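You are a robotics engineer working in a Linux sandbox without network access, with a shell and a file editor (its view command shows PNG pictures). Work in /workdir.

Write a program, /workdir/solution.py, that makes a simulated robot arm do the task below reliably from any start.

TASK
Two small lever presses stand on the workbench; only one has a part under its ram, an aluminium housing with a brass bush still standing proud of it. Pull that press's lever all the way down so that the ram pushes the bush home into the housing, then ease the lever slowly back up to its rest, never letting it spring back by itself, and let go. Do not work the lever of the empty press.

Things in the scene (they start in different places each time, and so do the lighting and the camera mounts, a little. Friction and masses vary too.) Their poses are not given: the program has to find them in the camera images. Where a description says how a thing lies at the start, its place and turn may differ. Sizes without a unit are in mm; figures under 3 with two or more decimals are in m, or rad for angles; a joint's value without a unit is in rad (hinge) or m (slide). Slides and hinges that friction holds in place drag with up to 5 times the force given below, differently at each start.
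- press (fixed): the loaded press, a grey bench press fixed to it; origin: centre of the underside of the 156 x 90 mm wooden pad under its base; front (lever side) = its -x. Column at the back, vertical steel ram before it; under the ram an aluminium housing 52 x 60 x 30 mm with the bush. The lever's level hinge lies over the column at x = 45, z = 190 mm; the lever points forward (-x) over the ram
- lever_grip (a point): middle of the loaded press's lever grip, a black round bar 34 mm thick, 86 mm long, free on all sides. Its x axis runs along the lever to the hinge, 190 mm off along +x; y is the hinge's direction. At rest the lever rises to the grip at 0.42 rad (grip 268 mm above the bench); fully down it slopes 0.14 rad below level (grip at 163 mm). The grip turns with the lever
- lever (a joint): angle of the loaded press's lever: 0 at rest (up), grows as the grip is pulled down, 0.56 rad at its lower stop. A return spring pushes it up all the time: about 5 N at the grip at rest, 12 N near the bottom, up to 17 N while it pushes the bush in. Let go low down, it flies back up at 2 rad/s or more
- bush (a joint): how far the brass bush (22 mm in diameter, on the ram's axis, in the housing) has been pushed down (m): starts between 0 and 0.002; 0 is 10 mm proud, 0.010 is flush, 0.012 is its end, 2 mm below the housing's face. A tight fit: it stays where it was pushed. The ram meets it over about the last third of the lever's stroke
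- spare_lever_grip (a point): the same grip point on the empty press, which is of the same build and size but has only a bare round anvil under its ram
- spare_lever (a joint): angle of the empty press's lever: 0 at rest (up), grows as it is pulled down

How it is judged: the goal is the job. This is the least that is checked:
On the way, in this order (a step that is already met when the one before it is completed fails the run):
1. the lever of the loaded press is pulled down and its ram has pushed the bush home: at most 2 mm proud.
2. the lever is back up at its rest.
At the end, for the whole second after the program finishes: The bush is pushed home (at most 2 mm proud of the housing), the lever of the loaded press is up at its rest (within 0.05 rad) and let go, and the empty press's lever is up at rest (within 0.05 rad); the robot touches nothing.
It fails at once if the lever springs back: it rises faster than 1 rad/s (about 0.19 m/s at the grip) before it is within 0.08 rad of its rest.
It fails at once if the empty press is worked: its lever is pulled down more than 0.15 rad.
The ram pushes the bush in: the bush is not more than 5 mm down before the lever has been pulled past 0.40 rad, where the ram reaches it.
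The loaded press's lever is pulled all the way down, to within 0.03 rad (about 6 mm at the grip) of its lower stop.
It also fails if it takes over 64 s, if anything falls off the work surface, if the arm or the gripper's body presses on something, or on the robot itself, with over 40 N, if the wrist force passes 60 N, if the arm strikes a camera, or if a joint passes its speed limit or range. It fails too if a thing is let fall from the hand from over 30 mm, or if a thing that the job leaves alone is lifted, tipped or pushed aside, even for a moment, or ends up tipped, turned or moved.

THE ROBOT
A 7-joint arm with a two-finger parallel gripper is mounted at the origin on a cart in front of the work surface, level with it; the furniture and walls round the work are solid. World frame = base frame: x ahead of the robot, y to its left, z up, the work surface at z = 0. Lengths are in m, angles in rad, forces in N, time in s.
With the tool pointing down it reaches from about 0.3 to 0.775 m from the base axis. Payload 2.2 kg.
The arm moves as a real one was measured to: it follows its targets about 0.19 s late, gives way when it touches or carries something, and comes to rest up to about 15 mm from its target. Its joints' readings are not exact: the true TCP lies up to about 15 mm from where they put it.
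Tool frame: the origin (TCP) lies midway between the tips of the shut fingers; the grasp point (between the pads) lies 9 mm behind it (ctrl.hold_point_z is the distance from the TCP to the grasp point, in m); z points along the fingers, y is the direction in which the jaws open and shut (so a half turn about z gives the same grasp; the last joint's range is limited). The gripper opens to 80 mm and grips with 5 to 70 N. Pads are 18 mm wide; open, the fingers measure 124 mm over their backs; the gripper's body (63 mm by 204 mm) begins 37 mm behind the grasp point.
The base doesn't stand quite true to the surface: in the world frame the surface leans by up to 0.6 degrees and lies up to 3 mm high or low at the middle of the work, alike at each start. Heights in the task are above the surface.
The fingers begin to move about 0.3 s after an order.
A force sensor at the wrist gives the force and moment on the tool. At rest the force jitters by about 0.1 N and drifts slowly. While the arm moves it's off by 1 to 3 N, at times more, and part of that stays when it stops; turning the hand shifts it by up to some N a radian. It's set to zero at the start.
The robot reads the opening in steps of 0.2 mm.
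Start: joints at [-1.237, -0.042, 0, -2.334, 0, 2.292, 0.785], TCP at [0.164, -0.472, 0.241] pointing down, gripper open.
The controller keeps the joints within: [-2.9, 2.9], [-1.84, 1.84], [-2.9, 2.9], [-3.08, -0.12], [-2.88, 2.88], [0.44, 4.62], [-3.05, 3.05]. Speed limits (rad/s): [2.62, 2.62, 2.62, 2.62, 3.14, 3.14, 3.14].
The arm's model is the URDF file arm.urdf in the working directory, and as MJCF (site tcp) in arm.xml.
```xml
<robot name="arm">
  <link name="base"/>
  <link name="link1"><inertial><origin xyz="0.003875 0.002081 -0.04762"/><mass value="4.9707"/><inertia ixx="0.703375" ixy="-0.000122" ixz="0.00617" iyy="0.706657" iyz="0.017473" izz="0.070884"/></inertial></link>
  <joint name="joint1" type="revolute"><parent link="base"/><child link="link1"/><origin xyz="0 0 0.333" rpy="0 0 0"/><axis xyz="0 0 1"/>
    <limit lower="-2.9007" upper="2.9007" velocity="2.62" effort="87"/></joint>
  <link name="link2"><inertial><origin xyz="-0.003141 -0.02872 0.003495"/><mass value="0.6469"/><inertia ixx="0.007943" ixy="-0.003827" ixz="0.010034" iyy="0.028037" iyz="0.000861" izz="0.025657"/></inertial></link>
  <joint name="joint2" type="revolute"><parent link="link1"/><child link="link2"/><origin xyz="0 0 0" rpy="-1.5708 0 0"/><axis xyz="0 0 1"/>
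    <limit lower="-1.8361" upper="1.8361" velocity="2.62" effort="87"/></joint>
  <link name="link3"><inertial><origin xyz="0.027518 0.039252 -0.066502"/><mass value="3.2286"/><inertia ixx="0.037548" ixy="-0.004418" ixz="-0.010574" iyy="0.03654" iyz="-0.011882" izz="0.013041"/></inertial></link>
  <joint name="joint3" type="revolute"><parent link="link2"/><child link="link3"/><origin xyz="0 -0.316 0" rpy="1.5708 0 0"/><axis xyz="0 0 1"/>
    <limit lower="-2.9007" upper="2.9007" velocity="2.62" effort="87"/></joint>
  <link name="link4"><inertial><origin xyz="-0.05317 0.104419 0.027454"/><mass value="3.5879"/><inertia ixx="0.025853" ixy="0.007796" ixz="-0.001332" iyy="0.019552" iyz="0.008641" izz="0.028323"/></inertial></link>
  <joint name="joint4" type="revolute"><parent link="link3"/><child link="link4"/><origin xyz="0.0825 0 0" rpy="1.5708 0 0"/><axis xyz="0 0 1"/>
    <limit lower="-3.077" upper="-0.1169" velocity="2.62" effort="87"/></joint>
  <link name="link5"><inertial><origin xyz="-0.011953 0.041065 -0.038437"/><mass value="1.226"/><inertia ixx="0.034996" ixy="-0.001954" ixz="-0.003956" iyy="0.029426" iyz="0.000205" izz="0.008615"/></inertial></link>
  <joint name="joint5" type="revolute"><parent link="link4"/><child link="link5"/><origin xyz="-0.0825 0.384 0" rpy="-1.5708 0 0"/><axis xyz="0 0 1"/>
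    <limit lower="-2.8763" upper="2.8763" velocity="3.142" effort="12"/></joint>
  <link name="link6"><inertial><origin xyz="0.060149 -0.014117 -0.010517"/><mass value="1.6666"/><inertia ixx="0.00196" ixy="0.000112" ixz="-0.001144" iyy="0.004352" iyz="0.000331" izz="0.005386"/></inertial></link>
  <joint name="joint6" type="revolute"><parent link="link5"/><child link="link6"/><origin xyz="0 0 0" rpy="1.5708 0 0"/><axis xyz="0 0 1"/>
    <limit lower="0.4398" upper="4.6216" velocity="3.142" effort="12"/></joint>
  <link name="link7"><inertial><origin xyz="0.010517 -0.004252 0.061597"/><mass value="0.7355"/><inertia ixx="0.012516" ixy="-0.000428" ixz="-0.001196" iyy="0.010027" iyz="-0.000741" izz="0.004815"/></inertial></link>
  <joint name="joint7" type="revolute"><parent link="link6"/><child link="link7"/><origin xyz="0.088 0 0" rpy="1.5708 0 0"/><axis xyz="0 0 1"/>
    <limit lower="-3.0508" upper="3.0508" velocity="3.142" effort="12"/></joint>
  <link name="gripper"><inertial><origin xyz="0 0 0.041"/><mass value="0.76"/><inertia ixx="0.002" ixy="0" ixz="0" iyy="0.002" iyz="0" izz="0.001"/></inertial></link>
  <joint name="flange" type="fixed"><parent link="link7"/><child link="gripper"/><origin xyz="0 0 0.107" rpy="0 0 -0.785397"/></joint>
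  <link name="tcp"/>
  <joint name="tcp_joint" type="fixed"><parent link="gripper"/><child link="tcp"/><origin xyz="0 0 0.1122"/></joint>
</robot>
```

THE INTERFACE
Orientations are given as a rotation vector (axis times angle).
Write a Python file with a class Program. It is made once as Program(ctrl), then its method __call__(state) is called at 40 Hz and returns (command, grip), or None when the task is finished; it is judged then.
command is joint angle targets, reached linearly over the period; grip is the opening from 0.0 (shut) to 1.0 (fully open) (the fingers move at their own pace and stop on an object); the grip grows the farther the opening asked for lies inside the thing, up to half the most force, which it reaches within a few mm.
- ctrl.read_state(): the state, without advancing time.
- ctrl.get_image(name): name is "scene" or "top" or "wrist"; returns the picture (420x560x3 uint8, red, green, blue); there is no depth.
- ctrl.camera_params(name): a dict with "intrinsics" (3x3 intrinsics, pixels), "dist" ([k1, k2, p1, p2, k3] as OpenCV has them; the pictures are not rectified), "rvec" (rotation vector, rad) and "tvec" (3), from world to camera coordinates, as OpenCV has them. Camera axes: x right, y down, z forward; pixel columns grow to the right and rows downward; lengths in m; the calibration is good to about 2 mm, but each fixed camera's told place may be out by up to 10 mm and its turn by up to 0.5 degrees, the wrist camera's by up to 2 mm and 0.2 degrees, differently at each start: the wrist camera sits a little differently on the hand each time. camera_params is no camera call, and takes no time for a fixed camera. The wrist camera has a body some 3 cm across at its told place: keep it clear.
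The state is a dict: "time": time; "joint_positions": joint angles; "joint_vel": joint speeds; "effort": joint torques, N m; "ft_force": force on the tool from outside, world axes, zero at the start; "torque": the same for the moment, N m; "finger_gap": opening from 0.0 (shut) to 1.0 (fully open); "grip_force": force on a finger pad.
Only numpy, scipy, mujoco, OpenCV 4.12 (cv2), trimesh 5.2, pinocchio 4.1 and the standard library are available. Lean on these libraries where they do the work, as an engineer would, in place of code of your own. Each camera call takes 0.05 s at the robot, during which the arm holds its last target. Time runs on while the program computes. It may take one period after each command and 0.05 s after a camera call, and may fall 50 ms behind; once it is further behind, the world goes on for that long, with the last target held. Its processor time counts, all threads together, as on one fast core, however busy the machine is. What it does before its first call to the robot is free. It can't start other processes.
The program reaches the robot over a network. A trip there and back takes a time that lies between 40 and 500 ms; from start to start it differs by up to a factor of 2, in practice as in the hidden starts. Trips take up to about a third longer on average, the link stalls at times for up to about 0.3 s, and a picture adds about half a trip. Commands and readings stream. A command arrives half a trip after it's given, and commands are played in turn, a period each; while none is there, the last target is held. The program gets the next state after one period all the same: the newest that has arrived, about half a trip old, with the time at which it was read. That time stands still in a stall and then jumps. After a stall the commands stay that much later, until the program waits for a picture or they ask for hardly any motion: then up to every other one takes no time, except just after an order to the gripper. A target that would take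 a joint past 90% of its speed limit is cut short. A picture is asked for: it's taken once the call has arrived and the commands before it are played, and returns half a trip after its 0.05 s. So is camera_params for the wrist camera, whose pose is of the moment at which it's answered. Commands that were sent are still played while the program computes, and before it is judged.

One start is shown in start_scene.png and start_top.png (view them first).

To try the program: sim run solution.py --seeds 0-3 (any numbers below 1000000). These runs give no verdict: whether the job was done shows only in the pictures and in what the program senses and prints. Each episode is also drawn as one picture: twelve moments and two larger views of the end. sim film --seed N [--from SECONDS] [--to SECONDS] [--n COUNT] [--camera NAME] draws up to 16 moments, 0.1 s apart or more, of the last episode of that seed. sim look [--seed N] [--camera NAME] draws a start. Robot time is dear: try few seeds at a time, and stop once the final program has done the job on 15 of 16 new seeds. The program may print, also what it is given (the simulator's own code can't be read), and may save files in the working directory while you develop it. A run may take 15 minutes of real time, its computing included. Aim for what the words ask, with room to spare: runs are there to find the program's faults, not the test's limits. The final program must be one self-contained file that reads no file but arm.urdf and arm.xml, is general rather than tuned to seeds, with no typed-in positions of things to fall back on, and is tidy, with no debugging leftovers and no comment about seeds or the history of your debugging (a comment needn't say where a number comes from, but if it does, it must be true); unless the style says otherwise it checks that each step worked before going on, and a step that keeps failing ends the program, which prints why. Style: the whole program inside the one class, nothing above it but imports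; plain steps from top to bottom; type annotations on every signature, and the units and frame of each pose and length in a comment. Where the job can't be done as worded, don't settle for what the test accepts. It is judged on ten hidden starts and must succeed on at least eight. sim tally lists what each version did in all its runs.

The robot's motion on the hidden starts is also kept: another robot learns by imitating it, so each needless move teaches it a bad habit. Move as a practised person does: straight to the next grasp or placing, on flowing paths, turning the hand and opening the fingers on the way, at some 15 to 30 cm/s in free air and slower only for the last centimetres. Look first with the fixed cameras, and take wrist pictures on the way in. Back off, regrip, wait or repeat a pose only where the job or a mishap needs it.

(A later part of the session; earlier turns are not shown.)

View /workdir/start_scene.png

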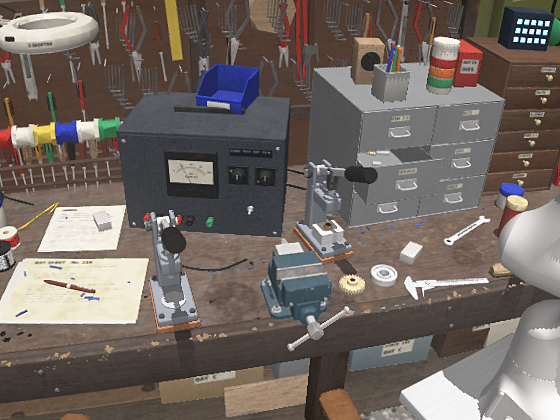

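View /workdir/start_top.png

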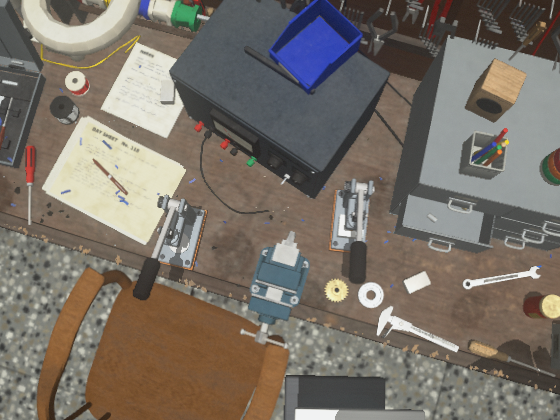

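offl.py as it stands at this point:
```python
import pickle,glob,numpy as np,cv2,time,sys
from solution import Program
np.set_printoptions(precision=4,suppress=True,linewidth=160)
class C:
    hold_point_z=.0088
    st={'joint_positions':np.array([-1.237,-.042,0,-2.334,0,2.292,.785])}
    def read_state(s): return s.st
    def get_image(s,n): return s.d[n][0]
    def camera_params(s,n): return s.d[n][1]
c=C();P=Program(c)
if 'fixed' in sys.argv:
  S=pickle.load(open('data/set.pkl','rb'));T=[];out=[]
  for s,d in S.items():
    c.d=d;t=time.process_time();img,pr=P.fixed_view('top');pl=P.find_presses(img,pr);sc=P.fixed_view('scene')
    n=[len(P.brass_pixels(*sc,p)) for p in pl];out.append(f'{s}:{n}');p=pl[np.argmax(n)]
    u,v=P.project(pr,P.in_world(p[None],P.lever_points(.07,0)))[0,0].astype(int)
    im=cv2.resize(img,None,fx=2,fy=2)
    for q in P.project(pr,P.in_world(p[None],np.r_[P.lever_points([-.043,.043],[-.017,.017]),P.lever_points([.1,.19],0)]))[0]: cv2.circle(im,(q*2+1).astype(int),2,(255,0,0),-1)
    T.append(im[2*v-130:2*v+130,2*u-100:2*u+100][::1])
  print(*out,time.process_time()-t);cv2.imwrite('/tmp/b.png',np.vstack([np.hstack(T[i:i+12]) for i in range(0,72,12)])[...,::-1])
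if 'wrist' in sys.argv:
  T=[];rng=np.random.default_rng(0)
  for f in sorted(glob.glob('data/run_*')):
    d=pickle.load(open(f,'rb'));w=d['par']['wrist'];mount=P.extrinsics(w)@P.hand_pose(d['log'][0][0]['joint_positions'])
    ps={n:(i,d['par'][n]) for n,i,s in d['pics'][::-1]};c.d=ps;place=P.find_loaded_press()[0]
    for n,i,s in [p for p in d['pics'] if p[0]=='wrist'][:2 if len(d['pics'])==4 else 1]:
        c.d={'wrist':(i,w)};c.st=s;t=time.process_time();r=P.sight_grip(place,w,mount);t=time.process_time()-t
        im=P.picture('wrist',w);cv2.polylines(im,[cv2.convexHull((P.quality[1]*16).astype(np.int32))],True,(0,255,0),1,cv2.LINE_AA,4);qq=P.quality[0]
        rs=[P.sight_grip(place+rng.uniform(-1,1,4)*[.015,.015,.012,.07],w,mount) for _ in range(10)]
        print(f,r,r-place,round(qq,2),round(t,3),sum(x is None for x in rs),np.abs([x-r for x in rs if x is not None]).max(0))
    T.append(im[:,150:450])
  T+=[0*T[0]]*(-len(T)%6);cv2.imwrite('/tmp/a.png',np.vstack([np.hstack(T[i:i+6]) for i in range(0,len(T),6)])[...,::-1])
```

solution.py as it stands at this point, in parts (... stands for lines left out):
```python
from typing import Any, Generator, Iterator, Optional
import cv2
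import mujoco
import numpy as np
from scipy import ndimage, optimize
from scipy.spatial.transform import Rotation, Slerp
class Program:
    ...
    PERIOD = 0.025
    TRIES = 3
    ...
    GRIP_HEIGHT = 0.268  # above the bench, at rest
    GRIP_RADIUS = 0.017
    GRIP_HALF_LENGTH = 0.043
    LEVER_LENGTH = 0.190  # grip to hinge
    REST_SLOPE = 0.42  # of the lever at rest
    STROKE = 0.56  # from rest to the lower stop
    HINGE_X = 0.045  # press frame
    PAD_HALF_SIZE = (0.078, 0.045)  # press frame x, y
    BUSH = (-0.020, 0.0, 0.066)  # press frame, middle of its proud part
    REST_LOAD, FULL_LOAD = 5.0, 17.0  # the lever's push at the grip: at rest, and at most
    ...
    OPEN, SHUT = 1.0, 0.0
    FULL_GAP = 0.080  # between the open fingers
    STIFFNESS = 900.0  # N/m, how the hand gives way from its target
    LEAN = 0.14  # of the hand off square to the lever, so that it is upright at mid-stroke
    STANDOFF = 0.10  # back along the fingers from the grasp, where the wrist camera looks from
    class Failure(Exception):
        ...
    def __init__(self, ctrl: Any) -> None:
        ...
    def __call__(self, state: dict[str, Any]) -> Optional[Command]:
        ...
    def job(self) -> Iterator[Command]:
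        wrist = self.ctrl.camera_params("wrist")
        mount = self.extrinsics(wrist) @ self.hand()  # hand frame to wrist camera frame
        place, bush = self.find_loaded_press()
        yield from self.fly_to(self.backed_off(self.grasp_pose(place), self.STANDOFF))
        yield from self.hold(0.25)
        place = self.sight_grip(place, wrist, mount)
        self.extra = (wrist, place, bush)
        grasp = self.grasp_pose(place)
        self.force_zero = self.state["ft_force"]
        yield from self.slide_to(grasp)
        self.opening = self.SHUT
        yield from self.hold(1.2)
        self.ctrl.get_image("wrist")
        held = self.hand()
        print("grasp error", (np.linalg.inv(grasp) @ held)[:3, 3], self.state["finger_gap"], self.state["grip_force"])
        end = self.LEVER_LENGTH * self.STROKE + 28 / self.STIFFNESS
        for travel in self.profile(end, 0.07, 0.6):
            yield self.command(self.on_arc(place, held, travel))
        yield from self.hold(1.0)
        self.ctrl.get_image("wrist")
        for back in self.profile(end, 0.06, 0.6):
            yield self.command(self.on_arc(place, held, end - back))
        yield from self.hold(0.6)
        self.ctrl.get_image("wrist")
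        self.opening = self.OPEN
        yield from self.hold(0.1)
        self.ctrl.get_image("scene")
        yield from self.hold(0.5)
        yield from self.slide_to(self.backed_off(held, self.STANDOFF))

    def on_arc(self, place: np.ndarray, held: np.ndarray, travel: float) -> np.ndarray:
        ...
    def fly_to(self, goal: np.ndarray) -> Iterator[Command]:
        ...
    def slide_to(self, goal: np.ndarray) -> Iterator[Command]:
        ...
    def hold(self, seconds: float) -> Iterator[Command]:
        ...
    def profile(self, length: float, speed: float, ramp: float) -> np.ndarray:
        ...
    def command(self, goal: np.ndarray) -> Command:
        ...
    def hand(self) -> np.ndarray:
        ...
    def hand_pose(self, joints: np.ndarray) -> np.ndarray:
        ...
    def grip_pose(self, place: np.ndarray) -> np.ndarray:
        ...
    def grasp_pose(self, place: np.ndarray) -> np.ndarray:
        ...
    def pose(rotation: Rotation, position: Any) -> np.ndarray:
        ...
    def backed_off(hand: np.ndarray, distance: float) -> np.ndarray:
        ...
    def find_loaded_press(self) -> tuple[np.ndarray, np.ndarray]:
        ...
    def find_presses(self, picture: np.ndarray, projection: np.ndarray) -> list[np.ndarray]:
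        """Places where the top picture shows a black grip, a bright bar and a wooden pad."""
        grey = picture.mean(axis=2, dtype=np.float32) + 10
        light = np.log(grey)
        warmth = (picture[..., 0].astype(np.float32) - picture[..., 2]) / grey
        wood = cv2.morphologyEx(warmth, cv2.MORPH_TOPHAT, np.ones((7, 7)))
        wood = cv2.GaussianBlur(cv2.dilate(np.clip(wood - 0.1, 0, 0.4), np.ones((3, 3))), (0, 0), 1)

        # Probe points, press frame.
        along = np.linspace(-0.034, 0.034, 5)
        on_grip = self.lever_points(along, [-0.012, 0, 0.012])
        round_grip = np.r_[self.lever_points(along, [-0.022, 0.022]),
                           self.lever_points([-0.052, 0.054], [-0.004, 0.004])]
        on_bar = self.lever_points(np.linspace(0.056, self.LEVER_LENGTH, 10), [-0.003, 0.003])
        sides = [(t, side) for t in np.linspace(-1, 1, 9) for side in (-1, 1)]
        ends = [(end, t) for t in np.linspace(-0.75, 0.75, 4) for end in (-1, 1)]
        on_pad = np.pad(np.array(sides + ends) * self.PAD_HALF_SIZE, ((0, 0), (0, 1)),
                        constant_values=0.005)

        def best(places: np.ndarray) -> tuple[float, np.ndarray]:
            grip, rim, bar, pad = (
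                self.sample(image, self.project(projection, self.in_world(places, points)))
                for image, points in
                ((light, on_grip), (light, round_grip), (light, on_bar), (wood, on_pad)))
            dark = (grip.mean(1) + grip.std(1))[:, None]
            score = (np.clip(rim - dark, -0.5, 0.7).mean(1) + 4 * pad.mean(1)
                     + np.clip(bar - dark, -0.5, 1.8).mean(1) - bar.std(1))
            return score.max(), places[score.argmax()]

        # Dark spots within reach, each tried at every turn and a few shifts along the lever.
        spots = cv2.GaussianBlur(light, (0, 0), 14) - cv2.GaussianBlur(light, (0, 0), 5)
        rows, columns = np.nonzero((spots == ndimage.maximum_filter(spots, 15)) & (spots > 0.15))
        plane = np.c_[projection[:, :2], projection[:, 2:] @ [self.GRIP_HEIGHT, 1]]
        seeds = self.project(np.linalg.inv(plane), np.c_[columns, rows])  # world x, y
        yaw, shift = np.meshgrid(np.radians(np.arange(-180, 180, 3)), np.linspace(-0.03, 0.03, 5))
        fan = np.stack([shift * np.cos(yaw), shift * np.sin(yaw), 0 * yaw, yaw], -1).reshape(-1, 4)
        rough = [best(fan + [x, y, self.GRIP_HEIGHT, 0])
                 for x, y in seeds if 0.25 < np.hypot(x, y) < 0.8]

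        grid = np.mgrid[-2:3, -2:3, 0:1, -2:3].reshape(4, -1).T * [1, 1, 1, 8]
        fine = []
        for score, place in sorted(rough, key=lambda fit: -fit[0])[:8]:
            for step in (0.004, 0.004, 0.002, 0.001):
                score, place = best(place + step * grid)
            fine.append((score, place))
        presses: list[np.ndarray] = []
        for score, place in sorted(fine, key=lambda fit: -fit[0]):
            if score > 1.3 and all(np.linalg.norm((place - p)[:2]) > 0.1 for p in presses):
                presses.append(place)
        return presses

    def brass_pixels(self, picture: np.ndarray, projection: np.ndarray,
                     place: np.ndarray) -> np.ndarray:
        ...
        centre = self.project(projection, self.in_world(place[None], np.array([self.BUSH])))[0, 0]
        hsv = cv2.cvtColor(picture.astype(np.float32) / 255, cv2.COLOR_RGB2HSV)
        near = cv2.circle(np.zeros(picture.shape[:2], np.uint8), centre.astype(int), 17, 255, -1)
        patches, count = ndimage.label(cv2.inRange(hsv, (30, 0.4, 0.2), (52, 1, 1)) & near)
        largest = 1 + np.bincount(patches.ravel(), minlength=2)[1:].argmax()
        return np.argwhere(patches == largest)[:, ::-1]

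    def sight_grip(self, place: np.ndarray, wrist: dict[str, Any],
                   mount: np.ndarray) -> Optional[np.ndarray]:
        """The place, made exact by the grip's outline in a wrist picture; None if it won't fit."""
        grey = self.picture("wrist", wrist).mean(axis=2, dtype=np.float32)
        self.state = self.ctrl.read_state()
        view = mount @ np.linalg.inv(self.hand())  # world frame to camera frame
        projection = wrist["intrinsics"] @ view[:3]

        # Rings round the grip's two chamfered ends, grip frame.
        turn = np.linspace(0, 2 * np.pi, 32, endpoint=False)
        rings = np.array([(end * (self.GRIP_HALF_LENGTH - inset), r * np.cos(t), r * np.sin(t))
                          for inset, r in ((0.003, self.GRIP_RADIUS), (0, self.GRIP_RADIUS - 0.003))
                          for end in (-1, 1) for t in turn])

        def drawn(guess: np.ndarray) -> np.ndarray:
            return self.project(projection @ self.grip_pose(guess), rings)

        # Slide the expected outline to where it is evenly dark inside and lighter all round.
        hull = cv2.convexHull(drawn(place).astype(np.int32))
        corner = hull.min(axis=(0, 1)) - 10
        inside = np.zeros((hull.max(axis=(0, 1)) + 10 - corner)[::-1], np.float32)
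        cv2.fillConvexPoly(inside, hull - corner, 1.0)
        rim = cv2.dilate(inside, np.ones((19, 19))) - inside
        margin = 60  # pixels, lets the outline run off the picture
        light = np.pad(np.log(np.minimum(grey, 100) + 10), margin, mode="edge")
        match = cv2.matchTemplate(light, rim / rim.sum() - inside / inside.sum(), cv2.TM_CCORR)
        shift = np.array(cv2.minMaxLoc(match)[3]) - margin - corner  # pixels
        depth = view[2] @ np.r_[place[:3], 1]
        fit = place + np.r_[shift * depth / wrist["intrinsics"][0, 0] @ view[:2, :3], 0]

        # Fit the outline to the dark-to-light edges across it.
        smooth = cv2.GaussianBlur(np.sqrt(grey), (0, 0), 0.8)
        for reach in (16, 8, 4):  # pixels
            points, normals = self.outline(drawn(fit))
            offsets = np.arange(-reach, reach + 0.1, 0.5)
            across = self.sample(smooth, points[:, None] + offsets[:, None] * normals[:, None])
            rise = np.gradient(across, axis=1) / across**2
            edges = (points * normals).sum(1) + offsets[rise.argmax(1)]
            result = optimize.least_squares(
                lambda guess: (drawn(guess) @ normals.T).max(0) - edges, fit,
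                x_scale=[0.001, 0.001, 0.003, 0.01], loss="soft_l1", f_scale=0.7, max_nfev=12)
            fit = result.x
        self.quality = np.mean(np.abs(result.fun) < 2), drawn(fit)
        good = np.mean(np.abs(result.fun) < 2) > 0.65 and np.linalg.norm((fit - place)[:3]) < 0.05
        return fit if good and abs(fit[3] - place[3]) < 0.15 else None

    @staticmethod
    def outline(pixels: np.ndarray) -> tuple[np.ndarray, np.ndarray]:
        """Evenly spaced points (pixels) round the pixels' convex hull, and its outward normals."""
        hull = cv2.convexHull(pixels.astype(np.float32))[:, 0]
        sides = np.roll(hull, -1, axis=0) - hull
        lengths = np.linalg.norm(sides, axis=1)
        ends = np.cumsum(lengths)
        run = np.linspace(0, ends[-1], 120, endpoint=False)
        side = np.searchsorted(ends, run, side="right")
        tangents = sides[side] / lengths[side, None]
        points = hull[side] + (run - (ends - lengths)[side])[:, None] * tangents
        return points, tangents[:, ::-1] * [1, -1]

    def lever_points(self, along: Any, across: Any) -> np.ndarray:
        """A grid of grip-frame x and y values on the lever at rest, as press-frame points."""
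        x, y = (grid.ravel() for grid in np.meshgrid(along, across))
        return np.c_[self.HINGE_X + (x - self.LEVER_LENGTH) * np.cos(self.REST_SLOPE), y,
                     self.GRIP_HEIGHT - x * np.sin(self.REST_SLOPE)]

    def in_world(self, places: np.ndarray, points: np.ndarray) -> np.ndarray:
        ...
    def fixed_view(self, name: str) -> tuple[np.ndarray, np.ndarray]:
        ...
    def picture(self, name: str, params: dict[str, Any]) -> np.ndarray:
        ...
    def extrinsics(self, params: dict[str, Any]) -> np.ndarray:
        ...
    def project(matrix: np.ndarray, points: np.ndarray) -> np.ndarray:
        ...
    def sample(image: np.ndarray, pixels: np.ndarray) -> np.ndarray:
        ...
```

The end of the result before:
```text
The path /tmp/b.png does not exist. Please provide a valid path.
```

```bash
cd /workdir; python - <<'E'
s=open('solution.py').read()
s=s.replace("        return presses\n","        self.scores=sorted(f[0] for f in fine)[::-1]; self.all=presses; self.sc=[best(p[None])[0] for p in presses]\n        return presses[:2]\n")
open('solution.py','w').write(s)
s=open('offl.py').read()
s=s.replace("out.append(f'{s}:{n}')","out.append(f'{s}:{n}{np.round(P.sc,1)}')")
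open('offl.py','w').write(s)
E
python offl.py fixed wrist
```

View /tmp/a.png

View /tmp/b.png

```text
0:[0, 44][2.4 2.4] 1:[44, 0][2.5 2.3 1.5] 2:[0, 61][2.4 2.4] 3:[42, 0][2.4 2.2 1.6] 4:[44, 0][2.7 2.5 1.3] 5:[0, 39][2.7 2.7] 6:[45, 0][2.3 1.9] 7:[38, 0][2.5 2.4 1.4 1.4] 8:[0, 46][2.6 2.5 1.5] 9:[39, 0][2.6 2.6] 10:[0, 39][2.2 2. ] 11:[49, 0][2.6 2.5] 12:[0, 38][2.7 2.6 1.3] 13:[0, 40][2.1 2. ] 14:[0, 34][2.5 2.5] 15:[61, 0][2.1 2. ] 16:[0, 38][2.7 2.5] 17:[0, 57][2. 2.] 18:[45, 0][2.5 2.4] 19:[43, 0][2.3 2.  1.3 1.3] 20:[0, 39][2.2 1.6] 21:[0, 43][2.3 2.  1.4] 22:[0, 31][2.7 2.6] 23:[66, 0][2.4 2.3] 24:[0, 33][2.7 2.  1.3] 25:[52, 1][2.1 2. ] 26:[53, 0][2.3 1.9] 27:[0, 42][2.5 2.5 1.3] 28:[41, 0][2.6 2.5] 29:[63, 0][2.5 2.5] 30:[0, 51][2.5 2.3 1.5 1.3] 31:[0, 37][2.5 2.5] 32:[35, 0][2.6 2.5] 33:[0, 32][2.6 2.6] 34:[47, 0][2. 2.] 35:[44, 0][2.1 2. ] 36:[51, 0][2.3 2.2] 37:[0, 30][2.7 2.7 1.3] 38:[57, 0][2.4 2.1] 39:[0, 29][2.6 2.5] 40:[0, 40][2.1 2.1] 41:[47, 0][2.2 2. ] 42:[58, 0][2.1 1.9] 43:[38, 0][2.7 2.5 1.4 1.3] 44:[63, 0][2.7 2.4 1.3] 45:[52, 0][2.2 2.2] 46:[36, 0][2.5 2.  1.4] 47:[45, 0][2.5 2.5 1.4] 48:[0, 57][2.6 2.5] 49:[0, 45][2.4 2.2] 50:[0, 41][2.6 2.5] 51:[0, 34][2.6 2.6] 52:[54, 0][2.5 2.5] 53:[36, 0][2.7 2.5] 54:[0, 37][2.1 1.9] 55:[32, 0][2.5 2.4] 56:[39, 2][2.7 2.5] 57:[0, 51][2.6 2.5 1.4] 58:[0, 36][2.1 2. ] 59:[0, 35][2.6 2.4] 60:[34, 0][2.4 2.1] 61:[0, 36][2.6 2.4 1.4] 62:[0, 43][2.6 2.5 1.3] 63:[0, 44][2.  1.9] 64:[0, 39][2.7 2.4] 65:[0, 32][2.6 2.5] 66:[0, 36][2.5 2.  1.3 1.3] 67:[0, 37][2.4 2.2] 68:[0, 54][2.2 2.1 1.3] 69:[43, 0][2.1 2.  1.4] 70:[55, 0][2.1 2. ] 71:[57, 0][2.1 1.5] 0.061386167000000214
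data/run_a18e58.pkl [0.4703 0.4024 0.2628 0.4387] [ 0.0112  0.0037 -0.0052 -0.0005] 0.95 0.021 4 [0.0003 0.0002 0.0005 0.0447]
data/run_a18e58.pkl [0.4663 0.398  0.2694 0.4374] [ 0.0072 -0.0007  0.0014 -0.0018] 0.94 0.019 2 [0.0111 0.006  0.0104 0.0504]
data/run_aa4dce.pkl [ 0.4806 -0.0418  0.2694  0.7938] [ 0.0111 -0.0174  0.0014  0.0004] 0.92 0.017 2 [0.0002 0.0004 0.0004 0.0482]
data/run_aa4dce.pkl [ 0.4781 -0.0437  0.274   0.7929] [ 0.0086 -0.0193  0.006  -0.0005] 0.96 0.018 0 [0.0036 0.0052 0.0043 0.0396]
data/run_c1d0b5.pkl [ 0.4716  0.4101  0.2641 -0.3451] [ 0.0033 -0.0031 -0.0039  0.0011] 1.0 0.017 3 [0.0002 0.0001 0.0003 0.0307]
data/run_c1d0b5.pkl [ 0.4679  0.4059  0.2696 -0.3468] [-0.0004 -0.0072  0.0016 -0.0006] 0.98 0.017 7 [0.0001 0.0001 0.0001 0.0336]
/workdir/solution.py:313: RuntimeWarning: divide by zero encountered in divide
  rise = np.gradient(across, axis=1) / across**2
/workdir/solution.py:313: RuntimeWarning: invalid value encountered in divide
  rise = np.gradient(across, axis=1) / across**2
```

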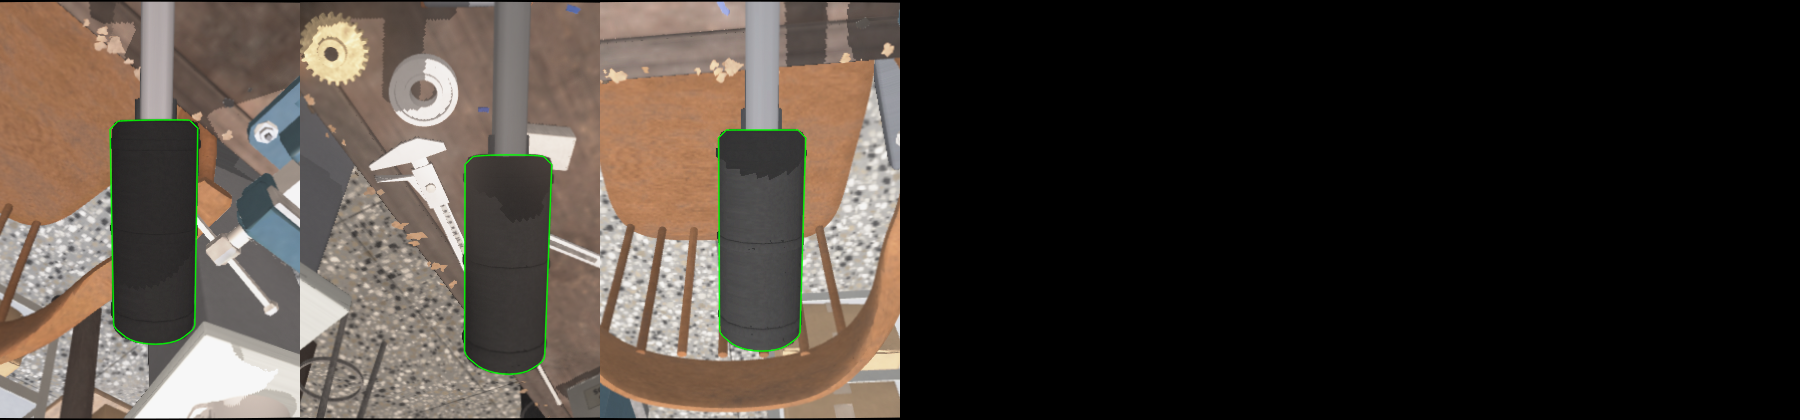

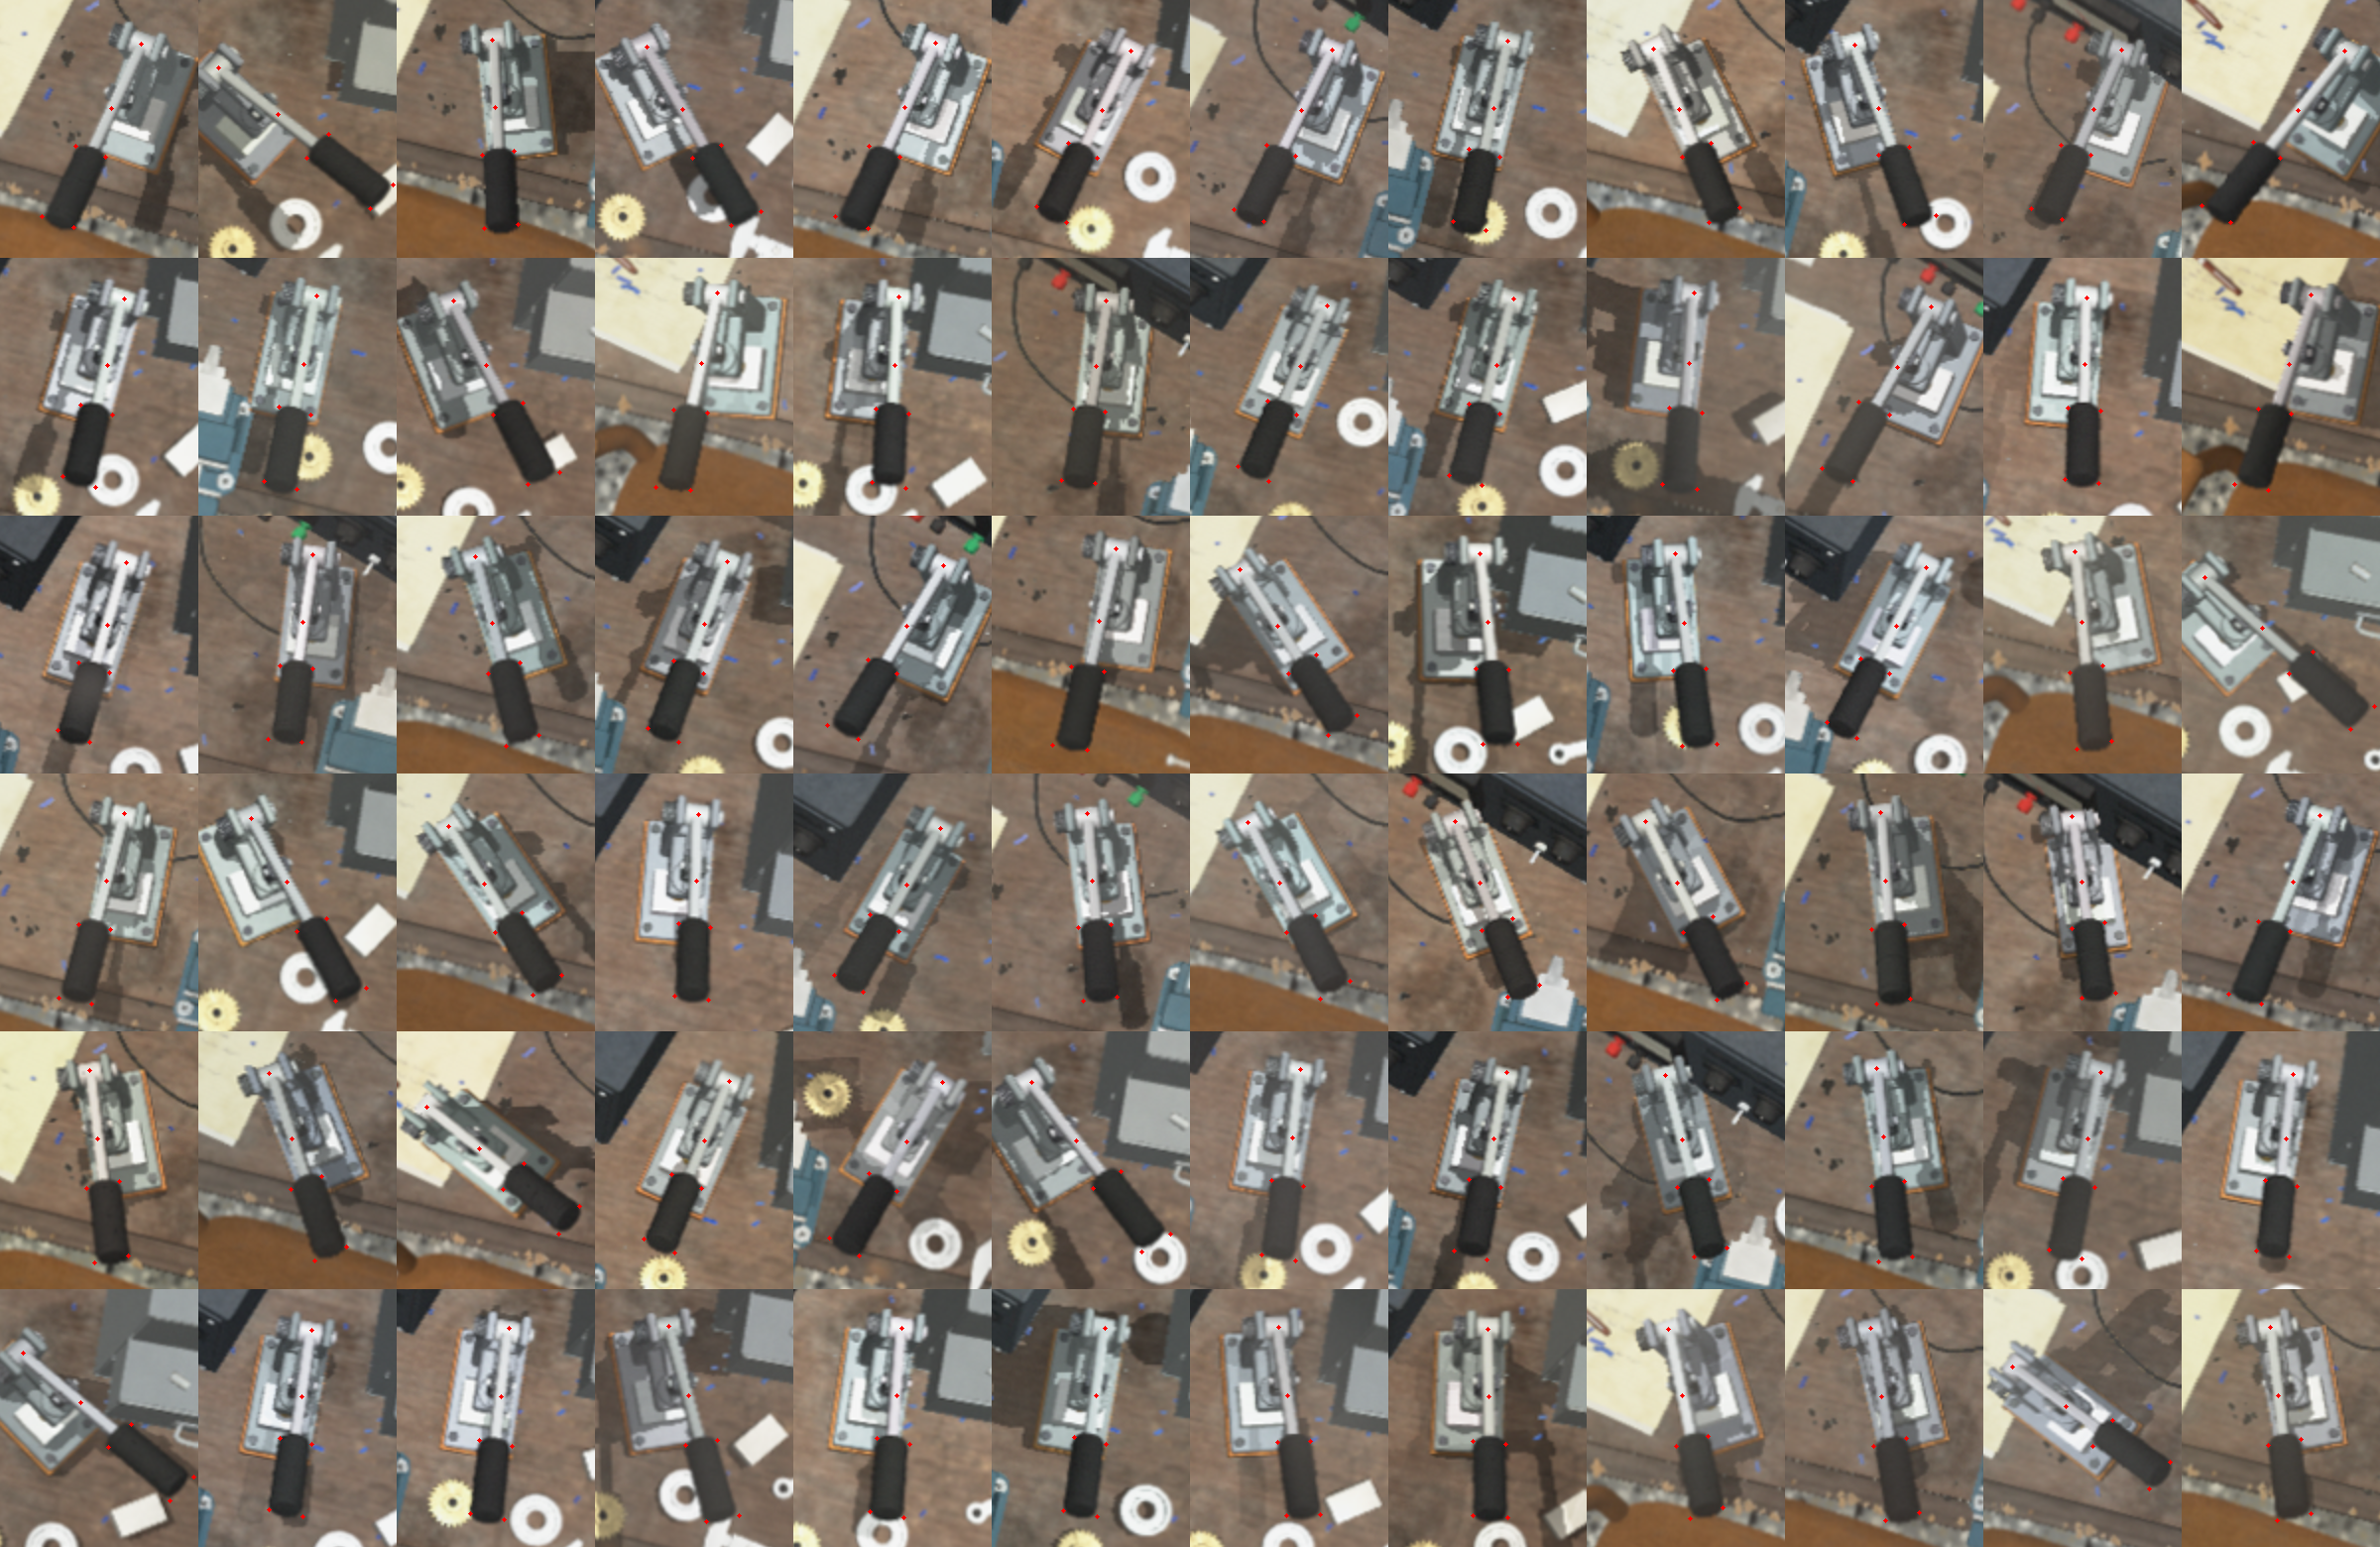

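```bash
cd /workdir; python - <<'E'
s=open('solution.py').read()
a=s.index("        smooth = cv2.GaussianBlur(np.sqrt");b=s.index("    def lever_points")
s=s[:a]+'''        smooth = cv2.GaussianBlur(np.sqrt(grey + 10), (0, 0), 0.8)
        for reach in (20, 12, 8, 4):  # pixels
            blend, normals = self.outline(drawn(fit))
            points = blend @ drawn(fit)
            offsets = np.arange(-reach, reach + 0.1, 0.5)
            across = self.sample(smooth, points[:, None] + offsets[:, None] * normals[:, None])
            rise = np.gradient(across, axis=1) / across**2
            edges = points + offsets[rise.argmax(1), None] * normals
            result = optimize.least_squares(
                lambda guess: ((blend @ drawn(guess) - edges) * normals).sum(1), fit,
                x_scale=[0.001, 0.001, 0.003, 0.01], loss="soft_l1", f_scale=0.7, max_nfev=12)
            fit = result.x
        self.quality = np.mean(np.abs(result.fun) < 2), drawn(fit)
        good = np.mean(np.abs(result.fun) < 2) > 0.65 and np.linalg.norm((fit - place)[:3]) < 0.05
        return fit if good and abs(fit[3] - place[3]) < 0.15 else None

    @staticmethod
    def outline(pixels: np.ndarray) -> tuple[np.ndarray, np.ndarray]:
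        """Weights that blend pixels into points evenly round their hull, and outward normals."""
        starts = cv2.convexHull(pixels.astype(np.float32), returnPoints=False)[:, 0]
        ends = np.roll(starts, -1)
        sides = pixels[ends] - pixels[starts]
        lengths = np.linalg.norm(sides, axis=1)
        run = np.r_[0, np.cumsum(lengths)]
        spaced = np.interp(np.linspace(0, run[-1], 120, endpoint=False), run, np.arange(len(run)))
        side, share = spaced.astype(int), spaced[:, None] % 1
        pick = np.eye(len(pixels))
        blend = (1 - share) * pick[starts[side]] + share * pick[ends[side]]
        return blend, sides[side, ::-1] * [1, -1] / lengths[side, None]

'''+s[b:]
s=s.replace("+ 4 * pad.mean(1)","+ 8 * pad.mean(1)").replace("score > 1.3","score > 1.5").replace("self.hold(0.25)","self.hold(0.3)")
open('solution.py','w').write(s)
E
python offl.py fixed wrist
```

```text
0:[0, 44][3.1 3.1] 1:[44, 0][3.3 3.  2.1] 2:[61, 0][3.1 3. ] 3:[42, 0][3.  2.8 1.6] 4:[44, 0][3.3 3.1 1.6] 5:[0, 39][3.4 3.3 1.9 1.7] 6:[45, 0][2.9 2.4] 7:[38, 0][3.2 3.  1.6] 8:[0, 46][3.4 3.1 1.7 1.5 1.5] 9:[0, 39][3.4 3.3 1.6 1.5] 10:[0, 39][2.9 2.7] 11:[49, 0][3.4 3.2] 12:[0, 38][3.5 3.2 1.6] 13:[0, 40][2.7 2.5] 14:[0, 34][3.3 3.1 1.6] 15:[61, 0][2.7 2.4 1.6] 16:[0, 38][3.6 3.1 1.7] 17:[0, 57][2.6 2.4] 18:[45, 0][3.1 3. ] 19:[43, 0][3.  2.6 1.7] 20:[0, 39][2.9 2. ] 21:[0, 43][2.9 2.7 1.7] 22:[0, 31][3.3 3.1 1.6] 23:[66, 0][3.1 2.8] 24:[0, 33][3.4 2.6 1.7 1.6] 25:[52, 1][2.7 2.5] 26:[53, 0][2.9 2.4] 27:[0, 42][3.3 3.1 1.7] 28:[41, 0][3.3 3.1 1.7] 29:[63, 0][3.3 3.2 1.6] 30:[0, 51][3.  2.9 1.7 1.5] 31:[0, 37][3.1 3.  1.6] 32:[35, 0][3.2 3.2 1.7] 33:[0, 32][3.3 3.2 1.6] 34:[47, 0][2.6 2.5] 35:[44, 0][2.8 2.5] 36:[51, 0][3.  2.8] 37:[0, 30][3.4 3.4 1.6 1.5] 38:[57, 0][3.1 2.6] 39:[0, 29][3.1 3.  1.6] 40:[0, 40][2.6 2.6] 41:[47, 0][2.7 2.5] 42:[58, 0][2.6 2.4] 43:[38, 0][3.6 3.2 1.6 1.5] 44:[63, 0][3.4 2.9 1.6 1.5] 45:[0, 52][2.8 2.8] 46:[36, 0][3.2 2.6 1.6] 47:[45,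 0][3.2 3.2] 48:[0, 57][3.3 3.2 1.6] 49:[0, 45][3.2 2.8 1.5] 50:[0, 41][3.2 3.2] 51:[0, 34][3.4 3.3 1.6] 52:[54, 0][3.2 3.1] 53:[36, 0][3.4 3.1 1.5 1.5] 54:[0, 37][2.6 2.3] 55:[32, 0][3.1 3.  1.8] 56:[39, 2][3.5 3.1] 57:[0, 51][3.4 3.1 1.8 1.5] 58:[0, 36][2.7 2.5] 59:[0, 35][3.4 3.1 1.6 1.5] 60:[34, 0][3.1 2.6] 61:[0, 36][3.4 3.1 1.6] 62:[0, 43][3.3 3.  1.6] 63:[0, 44][2.7 2.4] 64:[0, 39][3.5 3.1 1.6] 65:[0, 32][3.3 3.  1.5] 66:[0, 36][3.2 2.6 1.6] 67:[0, 37][2.9 2.6] 68:[0, 54][2.7 2.7] 69:[43, 0][2.6 2.6 1.7 1.6] 70:[55, 0][2.6 2.5] 71:[57, 0][2.6 1.8 1.6] 0.0637993950000002
data/run_a18e58.pkl [0.4704 0.4025 0.263  0.4261] [ 0.0111  0.004  -0.005  -0.0167] 0.98 0.018 0 [0.0001 0.     0.     0.0002]
data/run_a18e58.pkl [0.4664 0.398  0.2696 0.42  ] [ 0.0071 -0.0004  0.0016 -0.0229] 1.0 0.016 0 [0.     0.0001 0.0001 0.0017]
data/run_aa4dce.pkl [ 0.4806 -0.0418  0.2693  0.8103] [ 0.0111 -0.0174  0.0013  0.0169] 0.98 0.017 0 [0.     0.     0.     0.0006]
data/run_aa4dce.pkl [ 0.4782 -0.0436  0.2741  0.786 ] [ 0.0087 -0.0192  0.0061 -0.0074] 0.97 0.015 0 [0.     0.0001 0.0001 0.0006]
data/run_c1d0b5.pkl [ 0.4716  0.41    0.2642 -0.3412] [ 0.0023 -0.0021 -0.0038  0.005 ] 1.0 0.016 0 [0.     0.     0.0001 0.0007]
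data/run_c1d0b5.pkl [ 0.468   0.4059  0.2697 -0.3425] [-0.0014 -0.0063  0.0017  0.0036] 0.98 0.017 4 [0.     0.     0.0001 0.0004]
```

```bash
cd /workdir; python - <<'E'
s=open('solution.py').read()
a=s.index("    def sight_grip");b=s.index("    @staticmethod\n    def outline")
s=s[:a]+'''    def sight_grip(self, place: np.ndarray, wrist: dict[str, Any],
                   mount: np.ndarray) -> Optional[np.ndarray]:
        """The place, made exact by the grip's outline in a wrist picture; None if it won't fit."""
        value = self.picture("wrist", wrist).max(axis=2).astype(np.float32) + 10
        self.state = self.ctrl.read_state()
        view = mount @ np.linalg.inv(self.hand())  # world frame to camera frame
        projection = wrist["intrinsics"] @ view[:3]

        # Slide the expected outline about the picture: dark inside, lighter all round.
        hull = cv2.convexHull(self.grip_pixels(projection, place).astype(np.int32))[:, 0]
        corner = hull.min(axis=0) - 10
        inside = np.zeros((hull.max(axis=0) + 10 - corner)[::-1], np.float32)
        cv2.fillConvexPoly(inside, hull - corner, 1.0)
        rim = cv2.dilate(inside, np.ones((19, 19))) - inside
        margin = 40  # pixels by which the outline may run off the picture
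        light = np.pad(np.log(np.minimum(value, 150)), margin, constant_values=np.log(100))
        match = cv2.matchTemplate(light, rim / rim.sum() - inside / inside.sum(), cv2.TM_CCORR)
        peaks = np.argwhere(match == ndimage.maximum_filter(match, 31))
        pixel_size = view[2] @ np.r_[place[:3], 1] / wrist["intrinsics"][0, 0]  # m, at the grip
        shifts = [(peak[::-1] - margin - corner) * pixel_size @ view[:2, :3]  # world
                  for peak in sorted(peaks, key=lambda peak: -match[tuple(peak)])]

        smooth = cv2.GaussianBlur(np.sqrt(value), (0, 0), 0.8)
        for shift in [shift for shift in shifts if np.linalg.norm(shift) < 0.05][:4]:
            fit, share = self.fit_outline(smooth, projection, place + np.r_[shift, 0])
            self.quality = share, self.grip_pixels(projection, fit)
            if share > 0.7 and np.all(np.abs(fit - place) < [0.05, 0.05, 0.03, 0.15]):
                return fit
        return None

    def fit_outline(self, image: np.ndarray, projection: np.ndarray,
                    place: np.ndarray) -> tuple[np.ndarray, float]:
        """The place whose grip lies on dark-to-light edges, and the share of its outline that does."""
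        for reach in (20, 12, 8, 5):  # pixels to either side
            pixels = self.grip_pixels(projection, place)
            blend, normals = self.outline(pixels)
            offsets = np.arange(-reach, reach + 0.1, 0.5)
            lines = (blend @ pixels)[:, None] + offsets[:, None] * normals[:, None]
            across = self.sample(image, lines)
            edges = lines[np.arange(len(lines)), (np.gradient(across, axis=1) / across**2).argmax(1)]

            def misses(guess: np.ndarray) -> np.ndarray:
                return ((blend @ self.grip_pixels(projection, guess) - edges) * normals).sum(1)

            place = optimize.least_squares(misses, place, x_scale=[0.001, 0.001, 0.003, 0.01],
                                           loss="soft_l1", f_scale=0.7, max_nfev=12).x
        return place, float(np.mean(np.abs(misses(place)) < 2))

    def grip_pixels(self, projection: np.ndarray, place: np.ndarray) -> np.ndarray:
        """Pixels of the rings that bound the grip's two chamfered ends."""
        turn = np.linspace(0, 2 * np.pi, 32, endpoint=False)
        chamfer = 0.003
        rings = [np.c_[np.full(len(turn), end * x), r * np.cos(turn), r * np.sin(turn)]  # grip frame
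                 for x, r in ((self.GRIP_HALF_LENGTH - chamfer, self.GRIP_RADIUS),
                              (self.GRIP_HALF_LENGTH, self.GRIP_RADIUS - chamfer))
                 for end in (-1, 1)]
        return self.project(projection @ self.grip_pose(place), np.vstack(rings))

'''+s[b:]
s=s.replace("light = np.pad(np.log(np.minimum(value, 150)), margin, constant_values=np.log(100))","light = np.log(np.pad(np.minimum(value, 150), margin, constant_values=100))")
open('solution.py','w').write(s)
E
python offl.py wrist; cat > t.py <<'E'
from offl import *
S=pickle.load(open('data/set.pkl','rb'));T=[]
for s in (71,20,1):
    c.d=S[s];img,pr=P.fixed_view('top');P.find_presses(img,pr);im=cv2.resize(img,None,fx=1.5,fy=1.5)
    for p,col in zip(P.all,[(255,0,0),(0,255,0),(0,255,255)]):
      for q in P.project(pr,P.in_world(p[None],np.r_[P.lever_points([-.043,.043],[-.017,.017]),P.lever_points([.1,.19],0)]))[0]: cv2.circle(im,(q*1.5+.5).astype(int),2,col,-1)
    T.append(im[:,150:])
cv2.imwrite('/tmp/b.png',np.hstack(T)[...,::-1])
E
python t.py
```

View /tmp/b.png

```text
data/run_a18e58.pkl [0.4704 0.4024 0.2629 0.4256] [ 0.0111  0.004  -0.0051 -0.0173] 0.97 0.024 0 [0.     0.     0.0001 0.0006]
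data/run_a18e58.pkl [0.4663 0.398  0.2695 0.4197] [ 0.007  -0.0005  0.0015 -0.0232] 1.0 0.024 0 [0.0037 0.0019 0.0027 0.003 ]
data/run_aa4dce.pkl [ 0.4806 -0.0419  0.2692  0.8098] [ 0.0111 -0.0174  0.0012  0.0164] 0.96 0.023 0 [0.     0.0001 0.0001 0.0003]
data/run_aa4dce.pkl [ 0.4782 -0.0436  0.2741  0.7856] [ 0.0087 -0.0192  0.0061 -0.0078] 0.97 0.022 0 [0.     0.0001 0.0001 0.0008]
data/run_c1d0b5.pkl [ 0.4716  0.4101  0.2641 -0.3409] [ 0.0023 -0.0021 -0.0039  0.0053] 1.0 0.023 0 [0.     0.     0.     0.0003]
data/run_c1d0b5.pkl [ 0.4679  0.4059  0.2696 -0.3416] [-0.0014 -0.0062  0.0016  0.0046] 0.97 0.022 0 [0.     0.     0.     0.0004]
```

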